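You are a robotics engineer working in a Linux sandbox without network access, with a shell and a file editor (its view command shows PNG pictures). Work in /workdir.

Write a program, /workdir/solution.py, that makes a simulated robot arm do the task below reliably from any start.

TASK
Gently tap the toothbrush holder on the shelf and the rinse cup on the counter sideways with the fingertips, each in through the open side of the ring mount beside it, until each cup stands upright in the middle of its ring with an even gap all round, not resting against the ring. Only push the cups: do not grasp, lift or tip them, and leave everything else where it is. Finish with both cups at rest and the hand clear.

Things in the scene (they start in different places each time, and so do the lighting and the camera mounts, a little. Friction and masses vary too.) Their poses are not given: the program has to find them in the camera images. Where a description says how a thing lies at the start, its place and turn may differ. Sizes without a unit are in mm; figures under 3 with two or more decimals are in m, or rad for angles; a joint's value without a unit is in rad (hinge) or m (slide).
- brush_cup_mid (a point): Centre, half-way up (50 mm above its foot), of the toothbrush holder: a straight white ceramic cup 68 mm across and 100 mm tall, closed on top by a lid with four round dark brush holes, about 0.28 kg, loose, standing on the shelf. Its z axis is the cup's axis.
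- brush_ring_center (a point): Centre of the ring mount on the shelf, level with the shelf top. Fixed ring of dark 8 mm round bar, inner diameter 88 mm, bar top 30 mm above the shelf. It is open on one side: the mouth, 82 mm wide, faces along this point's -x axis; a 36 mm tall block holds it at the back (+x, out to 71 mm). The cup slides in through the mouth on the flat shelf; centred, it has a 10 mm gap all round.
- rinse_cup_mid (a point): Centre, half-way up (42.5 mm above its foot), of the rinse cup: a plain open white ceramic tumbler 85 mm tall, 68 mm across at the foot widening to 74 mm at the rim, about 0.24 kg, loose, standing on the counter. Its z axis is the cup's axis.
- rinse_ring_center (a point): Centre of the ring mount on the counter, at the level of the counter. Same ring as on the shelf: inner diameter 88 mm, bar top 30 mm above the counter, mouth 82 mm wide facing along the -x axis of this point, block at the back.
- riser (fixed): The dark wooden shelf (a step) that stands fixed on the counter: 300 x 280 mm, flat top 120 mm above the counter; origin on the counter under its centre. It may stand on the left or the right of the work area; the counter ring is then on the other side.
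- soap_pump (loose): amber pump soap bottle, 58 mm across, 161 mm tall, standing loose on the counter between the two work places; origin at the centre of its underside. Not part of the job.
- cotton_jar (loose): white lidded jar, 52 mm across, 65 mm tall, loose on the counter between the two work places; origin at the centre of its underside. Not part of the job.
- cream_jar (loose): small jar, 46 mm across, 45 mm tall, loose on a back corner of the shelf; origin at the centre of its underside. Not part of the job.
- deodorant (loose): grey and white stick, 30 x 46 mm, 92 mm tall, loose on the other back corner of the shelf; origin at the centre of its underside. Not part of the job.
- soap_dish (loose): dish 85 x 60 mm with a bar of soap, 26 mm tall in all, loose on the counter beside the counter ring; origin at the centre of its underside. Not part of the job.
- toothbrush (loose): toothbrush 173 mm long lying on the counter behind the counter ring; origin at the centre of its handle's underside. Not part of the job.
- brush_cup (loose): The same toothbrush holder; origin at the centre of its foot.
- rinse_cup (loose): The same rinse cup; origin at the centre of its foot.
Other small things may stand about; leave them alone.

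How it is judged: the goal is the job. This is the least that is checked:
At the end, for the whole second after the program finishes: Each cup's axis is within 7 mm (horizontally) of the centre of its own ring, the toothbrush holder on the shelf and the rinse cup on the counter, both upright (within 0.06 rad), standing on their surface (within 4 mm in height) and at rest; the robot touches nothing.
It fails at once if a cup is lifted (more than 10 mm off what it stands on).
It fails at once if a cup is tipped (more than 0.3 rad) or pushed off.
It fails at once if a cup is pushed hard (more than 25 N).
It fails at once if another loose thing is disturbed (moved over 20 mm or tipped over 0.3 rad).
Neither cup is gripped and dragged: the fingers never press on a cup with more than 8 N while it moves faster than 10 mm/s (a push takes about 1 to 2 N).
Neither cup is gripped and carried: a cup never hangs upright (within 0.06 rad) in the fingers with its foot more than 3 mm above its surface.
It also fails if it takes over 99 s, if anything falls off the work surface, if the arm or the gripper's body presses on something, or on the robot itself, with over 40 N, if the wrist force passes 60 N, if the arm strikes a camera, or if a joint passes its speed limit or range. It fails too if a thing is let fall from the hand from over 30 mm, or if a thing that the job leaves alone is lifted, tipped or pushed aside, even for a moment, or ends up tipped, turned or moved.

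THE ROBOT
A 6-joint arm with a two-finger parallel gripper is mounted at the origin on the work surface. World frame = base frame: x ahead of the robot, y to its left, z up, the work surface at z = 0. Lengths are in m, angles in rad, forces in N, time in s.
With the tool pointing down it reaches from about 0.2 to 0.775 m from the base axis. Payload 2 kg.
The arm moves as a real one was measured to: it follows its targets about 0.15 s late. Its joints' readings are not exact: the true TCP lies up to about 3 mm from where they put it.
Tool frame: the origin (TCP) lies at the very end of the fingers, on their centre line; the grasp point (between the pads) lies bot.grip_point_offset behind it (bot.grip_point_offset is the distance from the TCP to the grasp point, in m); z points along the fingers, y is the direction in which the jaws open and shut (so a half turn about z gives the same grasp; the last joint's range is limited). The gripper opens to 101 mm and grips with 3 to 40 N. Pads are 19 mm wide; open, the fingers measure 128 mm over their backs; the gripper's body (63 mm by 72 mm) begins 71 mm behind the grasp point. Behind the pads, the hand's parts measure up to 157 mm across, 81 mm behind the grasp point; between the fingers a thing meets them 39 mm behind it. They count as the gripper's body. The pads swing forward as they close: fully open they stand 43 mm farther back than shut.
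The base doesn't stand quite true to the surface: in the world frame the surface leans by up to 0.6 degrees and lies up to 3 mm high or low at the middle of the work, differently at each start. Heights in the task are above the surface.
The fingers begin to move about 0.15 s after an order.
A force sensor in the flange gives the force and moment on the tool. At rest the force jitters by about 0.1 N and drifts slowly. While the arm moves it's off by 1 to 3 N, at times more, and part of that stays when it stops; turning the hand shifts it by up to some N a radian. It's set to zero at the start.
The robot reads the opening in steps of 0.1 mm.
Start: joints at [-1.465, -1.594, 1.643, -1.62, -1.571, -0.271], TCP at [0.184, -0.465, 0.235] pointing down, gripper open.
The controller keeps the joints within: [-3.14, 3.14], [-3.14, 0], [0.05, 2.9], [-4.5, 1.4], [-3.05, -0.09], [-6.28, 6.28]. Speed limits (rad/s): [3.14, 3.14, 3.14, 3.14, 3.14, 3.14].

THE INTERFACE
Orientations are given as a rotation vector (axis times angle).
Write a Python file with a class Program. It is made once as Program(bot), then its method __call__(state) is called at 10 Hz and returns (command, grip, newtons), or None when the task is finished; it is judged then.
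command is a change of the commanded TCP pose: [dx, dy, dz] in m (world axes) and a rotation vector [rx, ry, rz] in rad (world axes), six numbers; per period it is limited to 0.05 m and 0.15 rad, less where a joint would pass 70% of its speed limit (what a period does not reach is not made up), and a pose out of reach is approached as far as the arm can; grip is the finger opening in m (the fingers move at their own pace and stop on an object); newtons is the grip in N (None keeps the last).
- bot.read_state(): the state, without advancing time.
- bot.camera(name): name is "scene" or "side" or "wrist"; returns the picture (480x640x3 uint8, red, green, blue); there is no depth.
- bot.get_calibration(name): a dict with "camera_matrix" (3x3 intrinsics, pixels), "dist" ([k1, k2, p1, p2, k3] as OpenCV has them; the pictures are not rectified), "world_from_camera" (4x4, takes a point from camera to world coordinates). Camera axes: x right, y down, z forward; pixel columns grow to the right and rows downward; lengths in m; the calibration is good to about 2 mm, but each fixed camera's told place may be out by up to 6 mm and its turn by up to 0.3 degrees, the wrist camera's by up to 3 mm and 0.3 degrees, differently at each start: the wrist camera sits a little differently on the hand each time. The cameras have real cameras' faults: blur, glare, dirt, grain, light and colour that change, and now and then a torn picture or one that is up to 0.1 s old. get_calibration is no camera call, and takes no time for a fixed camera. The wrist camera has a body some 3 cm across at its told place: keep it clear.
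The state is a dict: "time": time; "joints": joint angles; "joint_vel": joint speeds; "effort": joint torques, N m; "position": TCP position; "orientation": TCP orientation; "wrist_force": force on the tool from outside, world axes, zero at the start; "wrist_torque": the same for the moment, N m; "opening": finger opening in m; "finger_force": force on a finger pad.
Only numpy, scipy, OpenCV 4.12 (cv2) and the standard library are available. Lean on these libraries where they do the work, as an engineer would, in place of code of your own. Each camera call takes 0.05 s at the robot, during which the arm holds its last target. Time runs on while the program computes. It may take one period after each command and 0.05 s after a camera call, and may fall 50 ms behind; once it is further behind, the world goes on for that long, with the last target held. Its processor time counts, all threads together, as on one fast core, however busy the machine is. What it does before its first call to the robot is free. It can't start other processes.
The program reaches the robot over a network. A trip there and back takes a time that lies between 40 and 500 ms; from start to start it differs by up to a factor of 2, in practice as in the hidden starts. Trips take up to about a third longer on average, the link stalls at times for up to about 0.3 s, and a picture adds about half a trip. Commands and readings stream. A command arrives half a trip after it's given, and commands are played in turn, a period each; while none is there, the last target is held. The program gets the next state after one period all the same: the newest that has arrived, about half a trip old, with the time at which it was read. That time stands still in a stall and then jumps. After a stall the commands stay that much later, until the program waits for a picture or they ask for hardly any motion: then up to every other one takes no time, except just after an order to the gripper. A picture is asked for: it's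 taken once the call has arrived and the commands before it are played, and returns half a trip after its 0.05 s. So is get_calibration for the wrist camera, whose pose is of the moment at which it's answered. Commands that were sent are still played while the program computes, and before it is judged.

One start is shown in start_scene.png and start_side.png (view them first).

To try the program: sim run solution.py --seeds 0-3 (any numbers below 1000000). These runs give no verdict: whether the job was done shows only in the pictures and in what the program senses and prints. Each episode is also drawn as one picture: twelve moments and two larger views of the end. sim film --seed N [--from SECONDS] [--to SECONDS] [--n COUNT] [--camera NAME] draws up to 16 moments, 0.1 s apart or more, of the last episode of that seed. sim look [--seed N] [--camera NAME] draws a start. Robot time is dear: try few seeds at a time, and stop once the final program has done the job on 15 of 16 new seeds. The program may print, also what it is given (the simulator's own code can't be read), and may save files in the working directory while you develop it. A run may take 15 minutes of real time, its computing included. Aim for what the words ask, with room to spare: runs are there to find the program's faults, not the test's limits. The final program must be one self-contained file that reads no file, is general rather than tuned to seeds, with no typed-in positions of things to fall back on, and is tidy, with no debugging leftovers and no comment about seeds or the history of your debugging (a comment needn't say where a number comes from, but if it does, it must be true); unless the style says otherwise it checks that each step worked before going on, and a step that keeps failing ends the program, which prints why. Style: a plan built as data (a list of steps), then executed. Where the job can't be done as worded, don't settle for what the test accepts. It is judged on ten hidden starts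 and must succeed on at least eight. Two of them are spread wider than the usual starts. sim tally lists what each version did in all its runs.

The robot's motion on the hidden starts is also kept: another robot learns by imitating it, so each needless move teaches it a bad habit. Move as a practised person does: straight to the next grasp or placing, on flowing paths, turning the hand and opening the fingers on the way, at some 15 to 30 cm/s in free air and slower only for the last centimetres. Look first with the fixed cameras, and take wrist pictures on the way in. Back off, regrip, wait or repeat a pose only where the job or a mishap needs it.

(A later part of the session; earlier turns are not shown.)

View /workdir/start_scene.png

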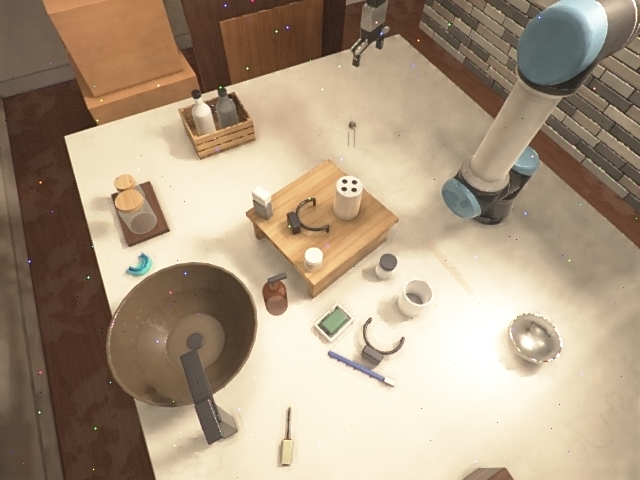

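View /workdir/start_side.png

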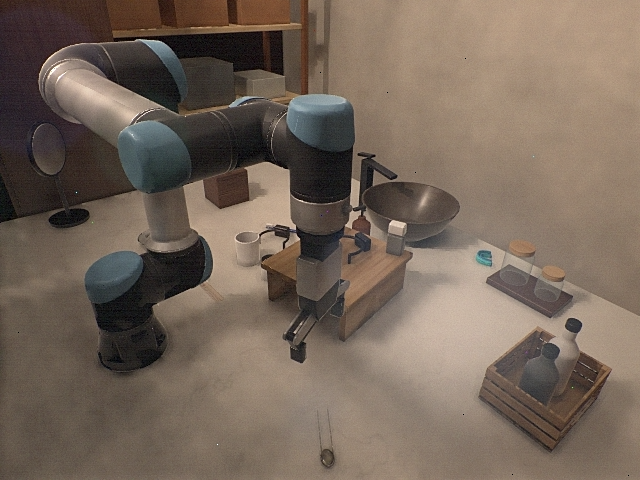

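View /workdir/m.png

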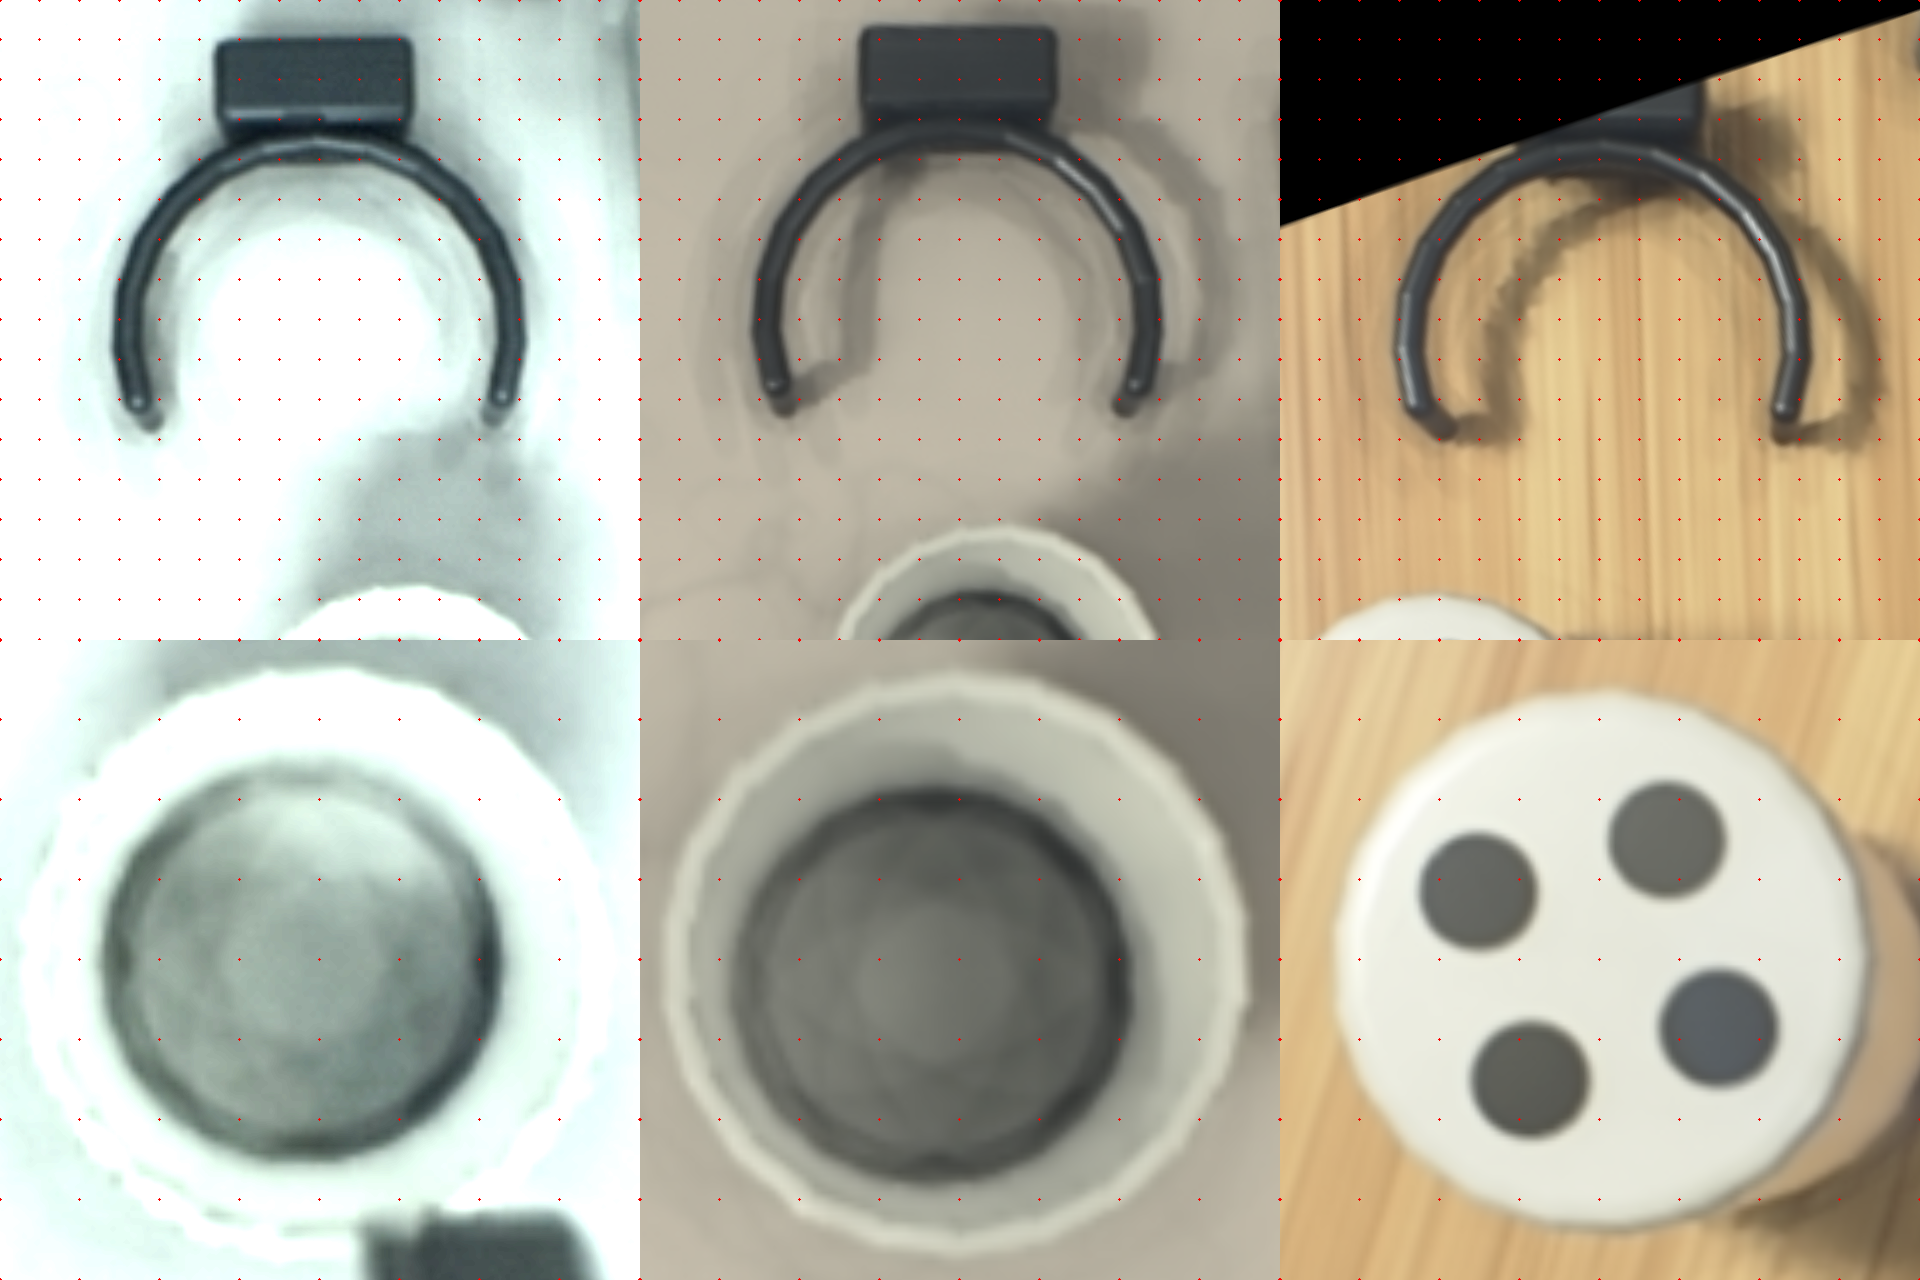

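```bash
cd /workdir; cat > solution.py <<'E'
"""Push the toothbrush holder and the rinse cup into the middle of their ring mounts.

The hand leans back a little with its fingers part open, so that only the two fingertips meet a
cup, low on its near side. They form a notch that steers the cup without gripping it. The scene
camera finds the cups and rings; the wrist camera measures each pair on the way in, again just
before the ring's mouth, and once more on the way out.
"""
from collections import deque
from dataclasses import dataclass, replace
from typing import Callable, NamedTuple

import cv2
import numpy as np
from scipy.interpolate import BPoly, interp1d
from scipy.ndimage import gaussian_filter1d
from scipy.optimize import least_squares
from scipy.spatial.transform import Rotation

cv2.setNumThreads(1)


class Cylinder(NamedTuple):
    foot_r: float
    top_r: float
    height: float


# The things (m, rad).
HOLDER = Cylinder(0.034, 0.0335, 0.100)
TUMBLER = Cylinder(0.034, 0.0367, 0.085)
JAR = Cylinder(0.026, 0.026, 0.065)
PUMP_BODY, PUMP_HEIGHT = Cylinder(0.029, 0.029, 0.100), 0.161
HOLE_CIRCLE_R, HOLE_R = 0.017, 0.0074
TUMBLER_WALL, TUMBLER_FLOOR = 0.003, 0.006
SHELF_Z = 0.120
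RING_R, BAR_R, BAR_Z, POST_R = 0.048, 0.004, 0.026, 0.003
RING_END = np.radians(110)
BLOCK_X, BLOCK_Y, BLOCK_Z = (0.051, 0.071), (-0.024, 0.024), (0.0, 0.036)
WORK_AREA = (0.28, -0.58), (0.88, 0.58)

# The hand and its motion (m, rad, s, N).
OPENING = 0.040
LEAN = np.radians(17)
TIP_AHEAD = 0.008         # the pads' leading corners, ahead of the TCP
HAND_HALF = 0.016, 0.048  # half depth and half width of the fingers and their links
PUSH_Z = 0.018            # TCP above the surface while pushing
CLEAR_Z = 0.170           # TCP above the surface after leaving a cup
TRAVEL_Z = 0.270          # clears everything on the shelf
STAND_OFF = 0.016         # gap to the cup while the hand comes down or goes up
TURN_R = 0.055            # bend of the cup's path round the end of the ring
LAST_STRAIGHT = 0.020
GATE = 0.035              # the cup is measured again this far short of the centre
TOLERANCE = 0.004
PERIOD = 0.1
FREE_SPEED, PUSH_SPEED, TOUCH_SPEED = 0.28, 0.06, 0.04
ACCELERATION = 0.6
TURN_LEVER = 0.25         # a turn of the hand is paced like a move of this many m per rad
FORCE_JUMP = 10.0
PICTURE_TRIES, STEP_TRIES = 4, 3


class StepFailed(Exception):
    pass


# ---------------------------------------------------------------- geometry

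def unit(angle):
    return np.stack([np.cos(angle), np.sin(angle)], -1)


def bearing(xy):
    return np.arctan2(xy[..., 1], xy[..., 0])


def norm(v):
    return np.linalg.norm(v, axis=-1)


def wrap(angle):
    return (angle + np.pi) % (2 * np.pi) - np.pi


def turn(xy, angle):
    xy = np.asarray(xy, float)
    return xy[..., :1] * unit(angle) + xy[..., 1:] * unit(angle + np.pi / 2)


def lift(xy, z):
    xy = np.asarray(xy, float)
    return np.concatenate([xy, np.broadcast_to(z, xy.shape[:-1])[..., None]], -1)


def grid(low, high, step):
    axes = (np.arange(a, b, step) for a, b in zip(low, high))
    return np.stack(np.meshgrid(*axes, indexing="ij"), -1)


@dataclass(frozen=True)
class Site:
    """Where one cup and its ring are believed to be."""
    shape: Cylinder
    z: float            # height of the surface
    ring: np.ndarray
    yaw: float          # direction from the ring's mouth to its block
    cup: np.ndarray
    spin: float = 0.0   # turn of the holder's hole pattern

    @property
    def offset(self):
        """The cup's place in the ring's frame."""
        return turn(self.cup - self.ring, -self.yaw)


# ---------------------------------------------------------------- pictures

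class View:
    """An undistorted picture, its camera's pose and, for the wrist camera, the tool's pose."""

    def __init__(self, rgb, calibration, camera_pose, tool_pose=None):
        self.K = np.asarray(calibration["camera_matrix"], float)
        self.axes, self.eye, self.tool_pose = camera_pose[:3, :3], camera_pose[:3, 3], tool_pose
        grey = cv2.cvtColor(rgb, cv2.COLOR_RGB2GRAY).astype(np.float32)
        grey = cv2.undistort(grey, self.K, np.asarray(calibration["dist"], float))
        self.grey = cv2.GaussianBlur(grey, (0, 0), 0.6 if tool_pose is None else 0.9) + 8
        self.log = np.log(self.grey)
        slope = np.dstack([cv2.Scharr(self.log, -1, 1, 0), cv2.Scharr(self.log, -1, 0, 1)]) / 32
        self.direction = slope / (norm(slope)[..., None] + 0.012)

    def project(self, points):
        local = (points - self.eye) @ self.axes
        return local[..., :2] / local[..., 2:] * self.K.diagonal()[:2] + self.K[:2, 2]

    def pixel_size(self, point):
        return (point - self.eye) @ self.axes[:, 2] / self.K[0, 0]

    def from_above(self, cells, z):
        """Log brightness of the level plane at height z."""
        return sample(self.log, self.project(lift(cells, z)))

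    def ray_at(self, points, z):
        """Where the lines of sight to the points cross the height z."""
        share = (z - points[:, 2:]) / (self.eye[2] - points[:, 2:])
        return (points + share * (self.eye - points))[:, :2]

    def shows(self, points):
        """Which points are inside the picture and not behind the fingers."""
        pixels = self.project(points)
        seen = np.all((pixels > 4) & (pixels < np.array(self.grey.shape[::-1]) - 5), axis=1)
        if self.tool_pose is not None:
            local = (np.vstack([self.eye, points]) - self.tool_pose[:3, 3]) @ self.tool_pose[:3, :3]
            eye, rays = local[0], local[1:] - local[0]
            share = (0.01 - eye[0]) / np.minimum(rays[:, 0], -1e-6)
            hit = eye + share[:, None] * rays
            seen &= ~((share < 1) & (hit[:, 2] < 0) & (np.abs(hit[:, 1]) < HAND_HALF[1]))
        return seen


def sample(image, pixels):
    return cv2.remap(image, pixels.astype(np.float32), None, cv2.INTER_LINEAR,
                     borderMode=cv2.BORDER_REPLICATE)


# ---------------------------------------------------------------- edge models
# A model is an array of rows [point, tangent, contrast]. Contrast is +1 where the picture is
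# brighter to the right of the tangent, -1 where it is darker and 0 where it may be either.

def edge_rows(points, tangents, contrast):
    return np.column_stack([points, np.broadcast_to(tangents, points.shape),
                            np.full(len(points), contrast)])


def circle_edges(centre, z, radius, contrast, count=48):
    angles = np.arange(count) * 2 * np.pi / count
    return edge_rows(lift(centre + radius * unit(angles), z),
                     lift(unit(angles + np.pi / 2), 0), contrast)


def line_edges(start, end, contrast, spacing=0.005):
    length = norm(end - start)
    points = np.linspace(start, end, int(length / spacing) + 2)[1:-1]
    return edge_rows(points, (end - start) / length, contrast)


def bar_edges(view, axis, tangents, radius):
    """Both sides of a dark round bar."""
    right = np.cross(axis - view.eye, tangents)
    right *= radius / norm(right)[:, None]
    return np.vstack([edge_rows(axis + right, tangents, 1), edge_rows(axis - right, -tangents, 1)])


def wall_edges(view, shape, centre, z, contrast=0):
    """Foot and sides of a standing cylinder, as far as they show from the camera."""
    to_eye = view.eye[:2] - centre
    flare = shape.foot_r + (shape.top_r - shape.foot_r) * (view.eye[2] - z) / shape.height
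    foot = circle_edges(centre, z, shape.foot_r, contrast, 36)
    parts = [foot[(foot[:, :2] - centre) @ to_eye > flare * shape.foot_r]]
    if norm(to_eye) > 2 * flare:
        for side in (-1, 1):
            out = unit(bearing(to_eye) + side * np.arccos(flare / norm(to_eye)))
            ends = (lift(centre + shape.foot_r * out, z),
                    lift(centre + shape.top_r * out, z + shape.height))
            parts.append(line_edges(*ends[::side], contrast, 0.009))
    return np.vstack(parts)


def cup_edges(view, site):
    shape, top = site.shape, site.z + site.shape.height
    parts = [circle_edges(site.cup, top, shape.top_r, -1)]
    if shape is HOLDER:
        holes = site.cup + HOLE_CIRCLE_R * unit(site.spin + np.arange(4) * np.pi / 2)
        parts += [circle_edges(hole, top, HOLE_R, 1, 20) for hole in holes]
    else:
        bore = shape.top_r - TUMBLER_WALL
        floor = circle_edges(site.cup, site.z + TUMBLER_FLOOR, shape.foot_r - TUMBLER_WALL, 1)
        parts += [circle_edges(site.cup, top, bore, 1),
                  floor[norm(view.ray_at(floor[:, :3], top) - site.cup) < bore - 0.002]]
    edges = np.vstack(parts)
    return edges[view.shows(edges[:, :3])]


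def ring_edges(view, site):
    """Outline of the bar, its end posts and the block, less what is hidden."""
    angles = site.yaw + np.outer([-1, 1], np.linspace(0.55, RING_END - 0.08, 20)).ravel()
    parts = [bar_edges(view, lift(site.ring + RING_R * unit(angles), site.z + BAR_Z),
                       lift(unit(angles + np.pi / 2), 0), BAR_R)]
    for side in (-1, 1):
        angle = site.yaw + side * RING_END
        end = site.ring + RING_R * unit(angle)
        post = bar_edges(view, lift(np.tile(end, (5, 1)), site.z + np.linspace(0.002, 0.018, 5)),
                         np.array([0.0, 0.0, 1.0]), POST_R)
        beyond = view.ray_at(post[:, :3], site.z + BAR_Z) - site.ring
        parts.append(post[(np.abs(norm(beyond) - RING_R) > BAR_R)
                          | (np.abs(wrap(bearing(beyond) - site.yaw)) > RING_END + 0.07)])
    corners = np.array([lift(site.ring + turn((x, y), site.yaw), site.z + z)
                        for x in BLOCK_X for y in BLOCK_Y for z in BLOCK_Z])
    hull = corners[cv2.convexHull(view.project(corners).astype(np.float32),
                                  clockwise=True, returnPoints=False).ravel()]
    block = np.vstack([line_edges(a, b, 1, 0.003) for a, b in zip(hull, np.roll(hull, -1, 0))])
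    beyond = view.ray_at(block[:, :3], site.z + BAR_Z) - site.ring
    edges = np.vstack(parts + [block[np.abs(norm(beyond) - RING_R) > 1.5 * BAR_R]])
    seen = view.shows(edges[:, :3])
    for z in np.linspace(BAR_Z, site.shape.height, 5):
        seen &= norm(view.ray_at(edges[:, :3], site.z + z) - site.cup) > site.shape.top_r + 0.001
    return edges[seen]


def in_picture(view, edges):
    """Pixels of a model's edges and their right-hand normals."""
    pixels = view.project(edges[:, :3])
    along = view.project(edges[:, :3] + 1e-4 * edges[:, 3:6]) - pixels
    return pixels, unit(bearing(along) + np.pi / 2)


# ---------------------------------------------------------------- searching

def shifted(image, metres, step):
    return np.roll(image, -np.rint(metres / step).astype(int), (0, 1))


def search_ring(view, z, step=0.0025):
    """Best place and yaw in the work area for a thin dark C standing on height z."""
    cells = grid(*WORK_AREA, step)
    top = view.from_above(cells, z + BAR_Z)
    angles = np.radians(np.arange(0, 360, 10))
    ridges = [np.clip((np.minimum(shifted(top, d, step), shifted(top, -d, step)) - top) / 0.15,
                      -0.3, 1) for d in 2 * BAR_R * unit(angles[:18])]
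    votes = np.array([shifted(r, RING_R * d, step) for r, d in zip(2 * ridges, unit(angles))])
    yaws = np.radians(np.arange(-90, 91, 10))
    from_back = np.abs(wrap(angles - yaws[:, None]))
    weights = np.select([from_back < 0.3, from_back < RING_END + 0.05], [0, 1], -0.5)
    scores = np.tensordot((weights / np.sum(weights[0] > 0)).astype(np.float32), votes, 1)
    k, i, j = np.unravel_index(scores.argmax(), scores.shape)
    return cells[i, j], yaws[k]


def search_lid(view, z, centre, reach):
    """Best place and turn for the holder's four dark holes."""
    step = max(0.001, view.pixel_size(lift(centre, z)))
    cells = grid(centre - reach - HOLDER.top_r, centre + reach + HOLDER.top_r, step)
    top = cv2.GaussianBlur(view.from_above(cells, z), (0, 0), 0.4 * HOLE_R / step)
    around = np.min([shifted(top, d, step) for d in 0.012 * unit(np.arange(8) * np.pi / 4)], 0)
    spots = np.tanh(2 * (around - top))
    spins = np.radians(np.arange(0, 90, 5))
    scores = np.array([sum(shifted(spots, d, step)
                           for d in HOLE_CIRCLE_R * unit(spin + np.arange(4) * np.pi / 2))
                       for spin in spins])
    k, i, j = np.unravel_index(scores.argmax(), scores.shape)
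    return cells[i, j], spins[k]


def slide(view, edges, reach, allowed=None):
    """The level shift, within reach, that lays a model best on the picture, and its score."""
    if len(edges) < 12:
        raise StepFailed("too little of it is in view")
    step = min(0.0025, 1.5 * view.pixel_size(edges[:, :3].mean(0)))
    shifts = grid((-reach, -reach), (reach, reach), step).reshape(-1, 2)
    shifts = shifts[norm(shifts) < reach]
    if allowed is not None:
        shifts = shifts[allowed(shifts)]
    moves, scores = lift(shifts, 0)[None], 0
    for edge, normal in zip(edges, in_picture(view, edges)[1]):
        slope = sample(view.direction, view.project(edge[:3] + moves))[0]
        across, along = slope @ normal, slope @ (normal[1], -normal[0])
        scores += (across * edge[6] if edge[6] else np.abs(across)) - np.abs(along)
    return shifts[scores.argmax()], scores.max() / len(edges)


def search_cup(view, site, reach, allowed=None):
    if site.shape is HOLDER:
        cup, spin = search_lid(view, site.z + HOLDER.height, site.cup, reach)
        return replace(site, cup=cup, spin=spin)
    edges = np.vstack([cup_edges(view, site), wall_edges(view, site.shape, site.cup, site.z)])
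    return replace(site, cup=site.cup + slide(view, edges, reach, allowed)[0])


# ---------------------------------------------------------------- fitting

def match_edges(view, edges, centre, window):
    """For model edges with a picture edge within `window` pixels: the signed distance to it,
    and how the model edge moves with x, y, a turn about `centre`, and z."""
    if len(edges) < 12:
        raise StepFailed("too little of it is in view")
    points = edges[:, :3]
    pixels, normals = in_picture(view, edges)
    steps = np.arange(-window - 2, window + 2.01, 0.25)
    profile = sample(view.grey, pixels[:, None] + steps[:, None] * normals[:, None])
    slope = 4 * gaussian_filter1d(profile, 2.5, order=1) / profile.mean(1, keepdims=True)
    slope, steps = (slope * edges[:, 6:])[:, 8:-8], steps[8:-8]
    distance = steps[slope.argmax(1)]
    found = (slope.max(1) > 0.008) & (np.abs(distance) < window)
    x, y, z = np.eye(3)
    motions = x, y, lift(turn(points[:, :2] - centre, np.pi / 2), 0), z
    rates = np.column_stack([np.sum((view.project(points + 1e-4 * m) - pixels) * normals, 1) / 1e-4
                             for m in motions])
    return distance[found], rates[found]


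def fit(view, site, windows, z_spread):
    """Fit cup, ring and surface height to the picture's edges.
    Returns the site and the shares of the ring's and the cup's outlines that match."""
    z_prior = site.z
    for window in windows:
        ring, cup = ring_edges(view, site), cup_edges(view, site)
        ring_gap, ring_rates = match_edges(view, ring, site.ring, window)
        cup_gap, cup_rates = match_edges(view, cup, site.cup, window)
        spreads = np.array([0.01, 0.01, 0.2, 0.01, 0.01, 0.2, z_spread])
        rates = np.vstack([np.insert(ring_rates, [3] * 3, 0, 1) * spreads,
                           np.insert(cup_rates, [0] * 3, 0, 1) * spreads, np.eye(7)])
        gaps = np.r_[ring_gap, cup_gap, np.zeros(6), (z_prior - site.z) / z_spread]
        d = spreads * least_squares(lambda v: rates @ v - gaps, np.zeros(7), lambda v: rates.copy(),
                                    loss="soft_l1", f_scale=0.5, ftol=1e-4).x
        site = replace(site, ring=site.ring + d[:2], yaw=site.yaw + d[2],
                       cup=site.cup + d[3:5], spin=site.spin + d[5], z=site.z + d[6])
    return (site, np.sum(np.abs(ring_gap) < window / 2) / len(ring),
            np.sum(np.abs(cup_gap) < window / 2) / len(cup))


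def accepted(site, ring_share, cup_share):
    if ring_share < 0.5 or cup_share < 0.3:
        raise StepFailed(f"outlines match poorly (ring {ring_share:.0%}, cup {cup_share:.0%})")
    return site


def find_site(view, shape, z):
    """Find a ring, and its cup on the open side, in the scene picture."""
    ring, yaw = search_ring(view, z)
    front = ring - 0.11 * unit(yaw)
    site = search_cup(view, Site(shape, z, ring, yaw, front), 0.13,
                      lambda shifts: (front + shifts - ring) @ unit(yaw) < -0.045)
    fits = [fit(view, replace(site, yaw=yaw + d), (3, 2, 2, 2), 1e-4) for d in (-0.2, 0, 0.2)]
    return accepted(*max(fits, key=lambda result: result[1]))


def refine_site(view, site, reach):
    """Measure a roughly known site in a wrist picture."""
    site = search_cup(view, site, reach)
    site = replace(site, ring=site.ring + slide(view, ring_edges(view, site), reach)[0])
    return accepted(*fit(view, site, (7, 5, 4, 4), 0.005))


def find_neighbours(view, site):
    """The jar and the pump bottle as (place, radius, height), if they stand near the cup."""
    jar = np.vstack([circle_edges(site.cup, site.z + JAR.height, JAR.top_r, 1, 30),
                     wall_edges(view, JAR, site.cup, site.z)])
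    pump = wall_edges(view, PUMP_BODY, site.cup, site.z, 1)
    found = []
    for edges, radius, height in (jar, JAR.top_r, JAR.height), (pump, PUMP_BODY.top_r, PUMP_HEIGHT):
        shift, score = slide(view, edges, 0.17, lambda shifts: np.minimum(
            norm(shifts), norm(site.cup + shifts - site.ring)) > 0.065)
        if score > 0.3:
            found.append((site.cup + shift, radius, height))
    return found


# ---------------------------------------------------------------- paths
# A hand pose is [x, y, z, yaw, lean]; a path is an array of rows [pose, speed limit].

def orientation(pose):
    return Rotation.from_euler("ZYX", [pose[3], -pose[4], np.pi])


def notch(shape):
    """Where a cup's axis lies, ahead of and beside the TCP, when both fingertips touch it."""
    radius = shape.foot_r + (shape.top_r - shape.foot_r) * PUSH_Z / shape.height
    return np.array([TIP_AHEAD + np.sqrt(radius ** 2 - (OPENING / 2) ** 2), 0.0])


def hand_poses(cups, yaws, z, seat):
    """Hand poses that put the point `seat` of the hand at the places `cups`."""
    return lift(lift(lift(cups - turn(seat, yaws), z), yaws), LEAN)


def moved(pose, ahead=0.0, up=0.0):
    return pose + np.r_[ahead * unit(pose[3]), up, 0, 0]


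def curve(poses, speed):
    """Bezier path with the given control poses."""
    return lift(BPoly(np.array(poses)[:, None], [0, 1])(np.linspace(0, 1, 60)), speed)


def cup_route(site):
    """Places of the cup and yaws of the hand up to the gate. The cup goes straight, then bends
    round the nearer end of the ring on to the axis of the mouth."""
    start = site.offset
    if norm(start) < GATE + 0.005:
        return site.cup[None], np.array([site.yaw])
    side = 1.0 if start[1] < 0 else -1.0
    from_end = start * (1, side) + (LAST_STRAIGHT, 0)
    radius = min(TURN_R, 0.49 * (from_end @ from_end) / max(-from_end[1], 1e-6))
    to_pivot = (0, -radius) - from_end
    heading = bearing(to_pivot) + np.arcsin(radius / norm(to_pivot))
    bend = radius * (unit(np.linspace(heading, 0, 30) + np.pi / 2) - (0, 1))
    corners = (np.vstack([from_end, bend, (LAST_STRAIGHT, 0)]) - (LAST_STRAIGHT, 0)) * (1, side)
    run = np.r_[0, np.cumsum(norm(np.diff(corners, axis=0)) + 1e-9)]
    places = interp1d(run, corners, axis=0)(np.arange(0, run[-1], 0.001))
    yaws = gaussian_filter1d(np.unwrap(bearing(np.gradient(places, axis=0))), 18, mode="nearest")
    outside = norm(places) >= GATE
    return site.ring + turn(places[outside], site.yaw), site.yaw + yaws[outside]


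def clearance(poses, neighbours):
    """Least gap between the leaning hand, at any of the poses, and the things nearby."""
    gaps = [np.inf]
    for place, radius, height in neighbours:
        overhang = (height - PUSH_Z) * np.tan(LEAN) / 2
        local = turn(place - poses[:, :2], -poses[:, 3]) + (overhang, 0)
        gaps.append(norm(np.maximum(np.abs(local) - HAND_HALF - (overhang, 0), 0)).min() - radius)
    return min(gaps)


def push_poses(site, neighbours):
    """Hand poses from the first touch to the gate. Where a neighbour leaves little room, the
    hand starts swung round the cup, no further than the notch still steers."""
    cups, yaws = cup_route(site)
    fade = np.linspace(1, 0, len(yaws))
    options = [hand_poses(cups, yaws + swing * fade, site.z + PUSH_Z, notch(site.shape))
               for swing in np.radians([0, 8, -8, 16, -16, 24, -24])]
    return max(options, key=lambda poses: min(
        0.02, clearance(np.vstack([moved(poses[0], -STAND_OFF), poses]), neighbours)))


def timed(path):
    """One pose per period along a path, from rest to rest within the speed limits."""
    poses, speed = path[:, :5], path[:, 5].copy()
    change = np.diff(poses, axis=0)
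    lever = TURN_LEVER * speed[1:] / FREE_SPEED
    lengths = np.maximum(norm(change[:, :3]), lever * norm(change[:, 3:])) + 1e-9
    run = np.r_[0, np.cumsum(lengths)]
    speed[[0, -1]] = 0
    speed = np.sqrt(np.min(speed ** 2 + 2 * ACCELERATION * np.abs(run[:, None] - run), axis=1))
    times = np.r_[0, np.cumsum(2 * lengths / (speed[1:] + speed[:-1]))]
    ticks = np.linspace(0, times[-1], int(np.ceil(times[-1] / PERIOD)) + 1)
    return interp1d(times, poses, axis=0)(ticks[1:])


# ---------------------------------------------------------------- the program

@dataclass
class Job:
    name: str
    site: Site
    neighbours: list


class Step(NamedTuple):
    action: Callable
    job: Job


class Program:
    def __init__(self, bot):
        self.bot = bot
        self.commands = self.run()
        self.state = None
        self.pose = None            # the commanded hand pose
        self.wrist = None           # the wrist camera's calibration
        self.wrist_mount = None     # its pose in the tool frame

    def __call__(self, state):
        self.state = state
        return next(self.commands, None)

    def run(self):
        yaw, pitch, _ = Rotation.from_rotvec(self.state["orientation"]).as_euler("ZYX")
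        self.pose = np.r_[self.state["position"], yaw, -pitch]
        self.wrist = self.bot.get_calibration("wrist")
        self.wrist_mount = np.linalg.inv(self.tool_pose()) @ self.wrist["world_from_camera"]
        try:
            yield from self.execute(self.make_plan(self.survey()))
        except StepFailed as failure:
            print(f"Stopped: {failure}")

    def make_plan(self, jobs):
        actions = self.fly_in, self.push_to_gate, self.push_home, self.withdraw, self.inspect
        return [Step(action, job) for job in jobs for action in actions]

    def execute(self, plan):
        """Do the steps in turn. After a failure, get clear and begin that cup again."""
        index, failures = 0, {}
        while index < len(plan):
            action, job = plan[index]
            try:
                yield from action(job) or ()
                index += 1
            except StepFailed as failure:
                reason = f"{job.name}, {action.__name__}: {failure}"
                failures[job.name] = failures.get(job.name, 0) + 1
                yield from self.withdraw(job)
                if failures[job.name] == STEP_TRIES:
                    raise StepFailed(reason) from failure
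                print(f"Trying again: {reason}")
                index = next(i for i, step in enumerate(plan) if step.job is job)

    # Sensing

    def tool_pose(self):
        state, pose = self.bot.read_state(), np.eye(4)
        pose[:3, :3] = Rotation.from_rotvec(state["orientation"]).as_matrix()
        pose[:3, 3] = state["position"]
        return pose

    def survey(self):
        """Both jobs as the scene camera shows them, the one nearer the hand first."""
        calibration = self.bot.get_calibration("scene")
        for _ in range(PICTURE_TRIES):
            view = View(self.bot.camera("scene"), calibration,
                        np.asarray(calibration["world_from_camera"]))
            try:
                shelf, counter = find_site(view, HOLDER, SHELF_Z), find_site(view, TUMBLER, 0.0)
            except StepFailed as failure:
                reason = failure
                continue
            jobs = [Job("toothbrush holder", shelf, []),
                    Job("rinse cup", counter, find_neighbours(view, counter))]
            return sorted(jobs, key=lambda job: norm(job.site.cup - self.pose[:2]))
        raise StepFailed(f"cups and rings not found in the scene picture: {reason}")

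    def measure(self, job, reach, surprise):
        """Update the job from a wrist picture. A result that differs from the expected one by
        more than `surprise` counts only when a second picture agrees."""
        known = [job.site]
        for _ in range(PICTURE_TRIES):
            picture, tool = self.bot.camera("wrist"), self.tool_pose()
            try:
                site = refine_site(View(picture, self.wrist, tool @ self.wrist_mount, tool),
                                   job.site, reach)
            except StepFailed as failure:
                reason, reach = failure, 1.4 * reach
                continue
            if any(norm(site.cup - site.ring - k.cup + k.ring) < surprise
                   and abs(site.z - k.z) < 1.5 * surprise for k in known):
                job.site = site
                return
            known.append(site)
            reason = "the pictures disagree"
        raise StepFailed(f"cup and ring not measured: {reason}")

    # Moving

    def follow(self, *paths, guarded=False):
        """Run through the paths in one flowing motion, then let the arm catch up."""
        forces = deque(maxlen=8)
        poses = timed(np.vstack(paths))
        for pose in [*poses, poses[-1], poses[-1]]:
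            forces.append(np.asarray(self.state["wrist_force"]))
            if guarded and norm(forces[-1] - forces[0]) > FORCE_JUMP:
                raise StepFailed("the hand met resistance")
            rotation = orientation(pose) * orientation(self.pose).inv()
            command = np.r_[pose[:3] - self.pose[:3], rotation.as_rotvec()]
            self.pose = pose
            yield command, OPENING, None

    def check_arrival(self):
        position = self.tool_pose()[:3, 3]
        miss = norm(position - self.pose[:3])
        if miss > 0.01:
            self.pose = np.r_[position, self.pose[3:]]
            raise StepFailed(f"the hand stopped {1000 * miss:.0f} mm from its target")

    # Steps

    def fly_in(self, job):
        """Go above the cup, high enough to see its ring too, and measure both."""
        site = job.site
        yaw = push_poses(site, job.neighbours)[0, 3]
        ring_ahead = (site.ring - site.cup) @ unit(yaw)
        height = max(TRAVEL_Z, site.z + CLEAR_Z + 2 * max(0.0, ring_ahead - 0.09))
        goal = hand_poses(site.cup, yaw, height, (0.032, 0))
        climb = moved(self.pose, up=max(0.0, TRAVEL_Z - self.pose[2]))
        yield from self.follow(curve([self.pose, climb, (climb + goal) / 2, goal], FREE_SPEED))
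        self.measure(job, reach=0.03, surprise=0.008)
        self.check_arrival()

    def push_to_gate(self, job):
        """Come down behind the cup, steer it to the front of the mouth and measure it there."""
        push = push_poses(job.site, job.neighbours)
        foot = moved(push[0], -STAND_OFF)
        knee, drop = moved(foot, up=0.015), self.pose[2] - foot[2]
        descent = [self.pose, moved(foot, up=0.8 * drop), moved(foot, up=0.6 * drop),
                   moved(foot, up=0.4 * drop), knee]
        speeds = np.minimum(PUSH_SPEED, TOUCH_SPEED + 0.002 * np.arange(len(push)))
        yield from self.follow(curve(descent, FREE_SPEED),
                               curve([knee, foot, foot, push[0]], PUSH_SPEED),
                               lift(push, speeds), guarded=True)
        expected = self.pose[:2] + turn(notch(job.site.shape), self.pose[3])
        job.site = replace(job.site, cup=expected)
        self.measure(job, reach=0.012, surprise=0.006)
        self.check_arrival()
        if norm(job.site.cup - expected) > 0.009 or abs(job.site.offset[1]) > 0.012:
            raise StepFailed("the cup is not lined up with the mouth")

    def push_home(self, job):
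        """Push the cup through the mouth to the centre, as it now sits against the fingertips."""
        site = job.site
        seat = turn(site.cup - self.pose[:2], -self.pose[3])
        goal = hand_poses(site.ring, site.yaw, self.pose[2], seat)
        lined_up = moved(goal, 0.6 * site.offset[0])
        yield from self.follow(curve([self.pose, lined_up, goal], TOUCH_SPEED), guarded=True)
        job.site = replace(site, cup=site.ring)

    def withdraw(self, job):
        """Back off the cup and rise clear of it."""
        rise = job.site.z + CLEAR_Z - self.pose[2]
        if rise > 0.03:
            back = moved(self.pose, -STAND_OFF)
            knee = moved(back, up=0.02)
            yield from self.follow(curve([self.pose, back, knee], 2 * PUSH_SPEED),
                                   curve([knee, moved(back, up=rise)], FREE_SPEED))

    def inspect(self, job):
        self.measure(job, reach=0.012, surprise=0.003)
        self.check_arrival()
        miss = norm(job.site.offset)
        if miss > TOLERANCE:
            raise StepFailed(f"the cup stands {1000 * miss:.1f} mm off centre")
        print(f"The {job.name} stands {1000 * miss:.1f} mm from the centre of its ring.")
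E
cat > draw.py <<'E'
import solution as S, cv2, numpy as np
def draw(v,site,k=1,extra=()):
    im=cv2.cvtColor(np.clip(cv2.resize(v.grey,None,fx=k,fy=k)*230/np.percentile(v.grey,98),0,255).astype(np.uint8),8)
    for e,c in ((S.ring_edges(v,site),(0,255,0)),(S.cup_edges(v,site),(0,0,255)),*[(S.circle_edges(p,0,r,0),(255,0,0)) for p,r,h in extra]):
        for q in v.project(e[:,:3]): cv2.circle(im,tuple(np.rint((q+.5)*k-.5).astype(int)),1,c,-1)
    return im
E
cat > t3.py <<'E'
import solution as S, pickle,glob,time,sys
from draw import *
acc=S.accepted; log=[]
def a(s,r,c): log.append('r%.2f c%.2f yaw%4.0f off(%4.0f %4.0f)'%(r,c,np.degrees(s.yaw),*s.offset*1e3)); return s
S.accepted=a; sl=S.slide
def b(*x):
    r=sl(*x); log.append('[%.2f]'%r[1]); return r
S.slide=b
T=[]
for f in sorted(glob.glob('data/s_*')):
    d=pickle.load(open(f,'rb')); t=time.process_time(); im,c=d['scene']; v=S.View(im,c,c['world_from_camera']); log.clear()
    A=S.find_site(v,S.HOLDER,.12);B=S.find_site(v,S.TUMBLER,0);N=S.find_neighbours(v,B); t=time.process_time()-t
    cl=[S.clearance(np.vstack([S.moved(p[0],-S.STAND_OFF),p]),N) for p in (S.push_poses(B,[]),S.push_poses(B,N))]
    print(f[7:10],*log,'%.2fs'%t,np.round(cl,3),[round(S.norm(n[0]-B.cup)*1e3) for n in N])
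    T.append(cv2.putText(cv2.getRectSubPix(draw(v,B,2,N),(250,280),tuple(np.rint(2*v.project(S.lift(.7*B.cup+.3*B.ring,.03)))+.5)),f[7:10],(2,15),0,.5,(0,255,255)))
cv2.imwrite('m.png',np.vstack([np.hstack(T[i:i+8]) for i in range(0,32,8)]))
E
OPENBLAS_NUM_THREADS=1 python3 t3.py
```

View /workdir/m.png

```text
000 r0.63 c1.00 yaw -10 off(-117   -4) [0.29] r0.90 c0.73 yaw   5 off(-102  -12) [0.39] [0.26] 0.44s [0.061 0.061] [138]
001 r0.91 c0.88 yaw  20 off( -54  -97) [0.25] r0.89 c0.83 yaw  -9 off(-106  -17) [0.12] [0.11] 0.62s [inf inf] []
002 r0.97 c0.91 yaw -10 off(-103   22) [0.19] r0.94 c0.59 yaw -45 off( -95   -6) [0.13] [0.06] 0.41s [inf inf] []
003 r0.91 c0.98 yaw -19 off(-106   23) [0.37] r0.98 c0.76 yaw  -4 off( -96   12) [0.43] [0.48] 0.34s [0.085 0.085] [169, 166]
004 r0.72 c0.95 yaw -26 off(-106  -92) [0.08] r0.95 c0.57 yaw   4 off( -88  -21) [0.20] [0.13] 0.36s [inf inf] []
005 r0.80 c0.97 yaw  -2 off( -73   13) [0.50] r0.93 c0.94 yaw -11 off(-102   10) [0.47] [0.30] 0.21s [0.092 0.092] [170, 168]
006 r0.93 c0.98 yaw -40 off(-138   41) [0.04] r0.93 c0.45 yaw  -0 off(-113   22) [0.15] [0.11] 0.24s [inf inf] []
007 r0.95 c0.91 yaw -29 off( -85  -60) [0.43] r0.94 c0.82 yaw  19 off( -92    7) [0.42] [0.35] 0.21s [0.079 0.079] [158, 167]
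008 r0.73 c0.96 yaw  -5 off(-129   48) [0.24] r0.99 c0.54 yaw  -3 off( -99    7) [0.22] [0.35] 0.29s [-0.005 -0.005] [76]
009 r0.99 c0.98 yaw -34 off( -88   50) [0.43] r0.93 c0.84 yaw  34 off( -94  -12) [0.38] [0.37] 0.34s [-0.011 -0.008] [160, 66]
010 r0.60 c0.98 yaw  28 off(-156  -17) [0.32] r0.87 c0.71 yaw  41 off( -94  -20) [0.23] [0.21] 0.22s [inf inf] []
011 r0.84 c0.97 yaw -15 off(-134  -29) [0.08] r0.93 c0.58 yaw -51 off(-101   19) [0.22] [0.15] 0.35s [inf inf] []
012 r0.93 c1.00 yaw -16 off(-104   14) [0.39] r0.98 c0.72 yaw  -8 off( -86  -15) [0.29] [0.24] 0.28s [inf inf] []
013 r0.91 c1.00 yaw -15 off( -83  -11) [0.34] r0.83 c0.86 yaw -21 off(-116   19) [0.07] [0.21] 0.41s [inf inf] []
014 r0.88 c1.00 yaw -18 off( -75  -12) [0.37] r0.98 c0.73 yaw   8 off( -96   27) [0.41] [0.32] 0.36s [0.089 0.089] [168, 163]
015 r0.90 c0.91 yaw   6 off(-113  -84) [0.12] r0.97 c0.50 yaw  19 off(-108    2) [0.14] [0.18] 0.30s [inf inf] []
016 r0.91 c0.91 yaw -14 off( -90   45) [0.34] r0.91 c0.69 yaw  19 off(-113   -7) [0.20] [0.28] 0.35s [inf inf] []
017 r0.77 c0.98 yaw -16 off( -83  -41) [0.24] r0.90 c0.69 yaw   8 off( -99  -28) [0.20] [0.17] 0.34s [inf inf] []
018 r0.97 c0.96 yaw   4 off( -93    4) [0.33] r0.83 c0.75 yaw -11 off( -97    7) [0.56] [0.28] 0.36s [0.029 0.029] [105]
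019 r0.91 c1.00 yaw -11 off( -82   15) [0.42] r0.98 c0.81 yaw -26 off(-104    7) [0.22] [0.16] 0.34s [inf inf] []
020 r0.94 c0.89 yaw -20 off(-100  -39) [0.45] r0.92 c0.95 yaw  32 off(-122  -10) [0.38] [0.33] 0.36s [-0.006 -0.001] [100, 74]
021 r0.71 c0.97 yaw  26 off(-118   78) [0.25] r0.99 c0.62 yaw -20 off(-113   27) [0.07] [0.15] 0.35s [inf inf] []
022 r0.94 c0.96 yaw  28 off(-111  -95) [0.49] r0.89 c0.86 yaw  13 off(-114   -8) [0.60] [0.82] 0.35s [0.031 0.031] [156, 109]
023 r0.83 c0.95 yaw -32 off( -86   49) [0.16] r0.92 c0.54 yaw -21 off( -96    9) [0.48] [0.28] 0.32s [0.082 0.082] [167]
024 r0.97 c0.94 yaw -10 off( -78  -12) [0.40] r0.93 c0.73 yaw  -5 off(-108   -7) [0.25] [0.13] 0.32s [inf inf] []
025 r0.88 c0.89 yaw -23 off(-115   37) [0.25] r0.94 c0.64 yaw  28 off( -90  -14) [0.34] [0.31] 0.31s [-0.029 -0.029] [160, 75]
026 r0.72 c0.77 yaw  35 off( -92   59) [0.25] r0.95 c0.76 yaw  -1 off( -90   -9) [0.20] [0.29] 0.33s [inf inf] []
027 r0.87 c0.97 yaw -19 off(-126   21) [0.43] r0.97 c0.85 yaw -29 off(-110   16) [0.28] [0.20] 0.31s [inf inf] []
028 r0.95 c0.94 yaw   1 off( -92   30) [0.32] r0.97 c0.74 yaw  42 off(-101    6) [0.11] [0.09] 0.33s [inf inf] []
029 r0.83 c1.00 yaw  18 off( -74    2) [0.21] r0.96 c0.69 yaw  22 off(-103  -27) [0.25] [0.17] 0.33s [inf inf] []
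030 r0.89 c0.95 yaw   8 off( -91   38) [0.27] r0.97 c0.68 yaw -31 off( -93    0) [0.34] [0.18] 0.38s [0.058 0.058] [132]
031 r0.97 c0.81 yaw   7 off(-128   46) [0.34] r0.84 c0.80 yaw -15 off(-110  -31) [0.15] [0.22] 0.25s [inf inf] []
```

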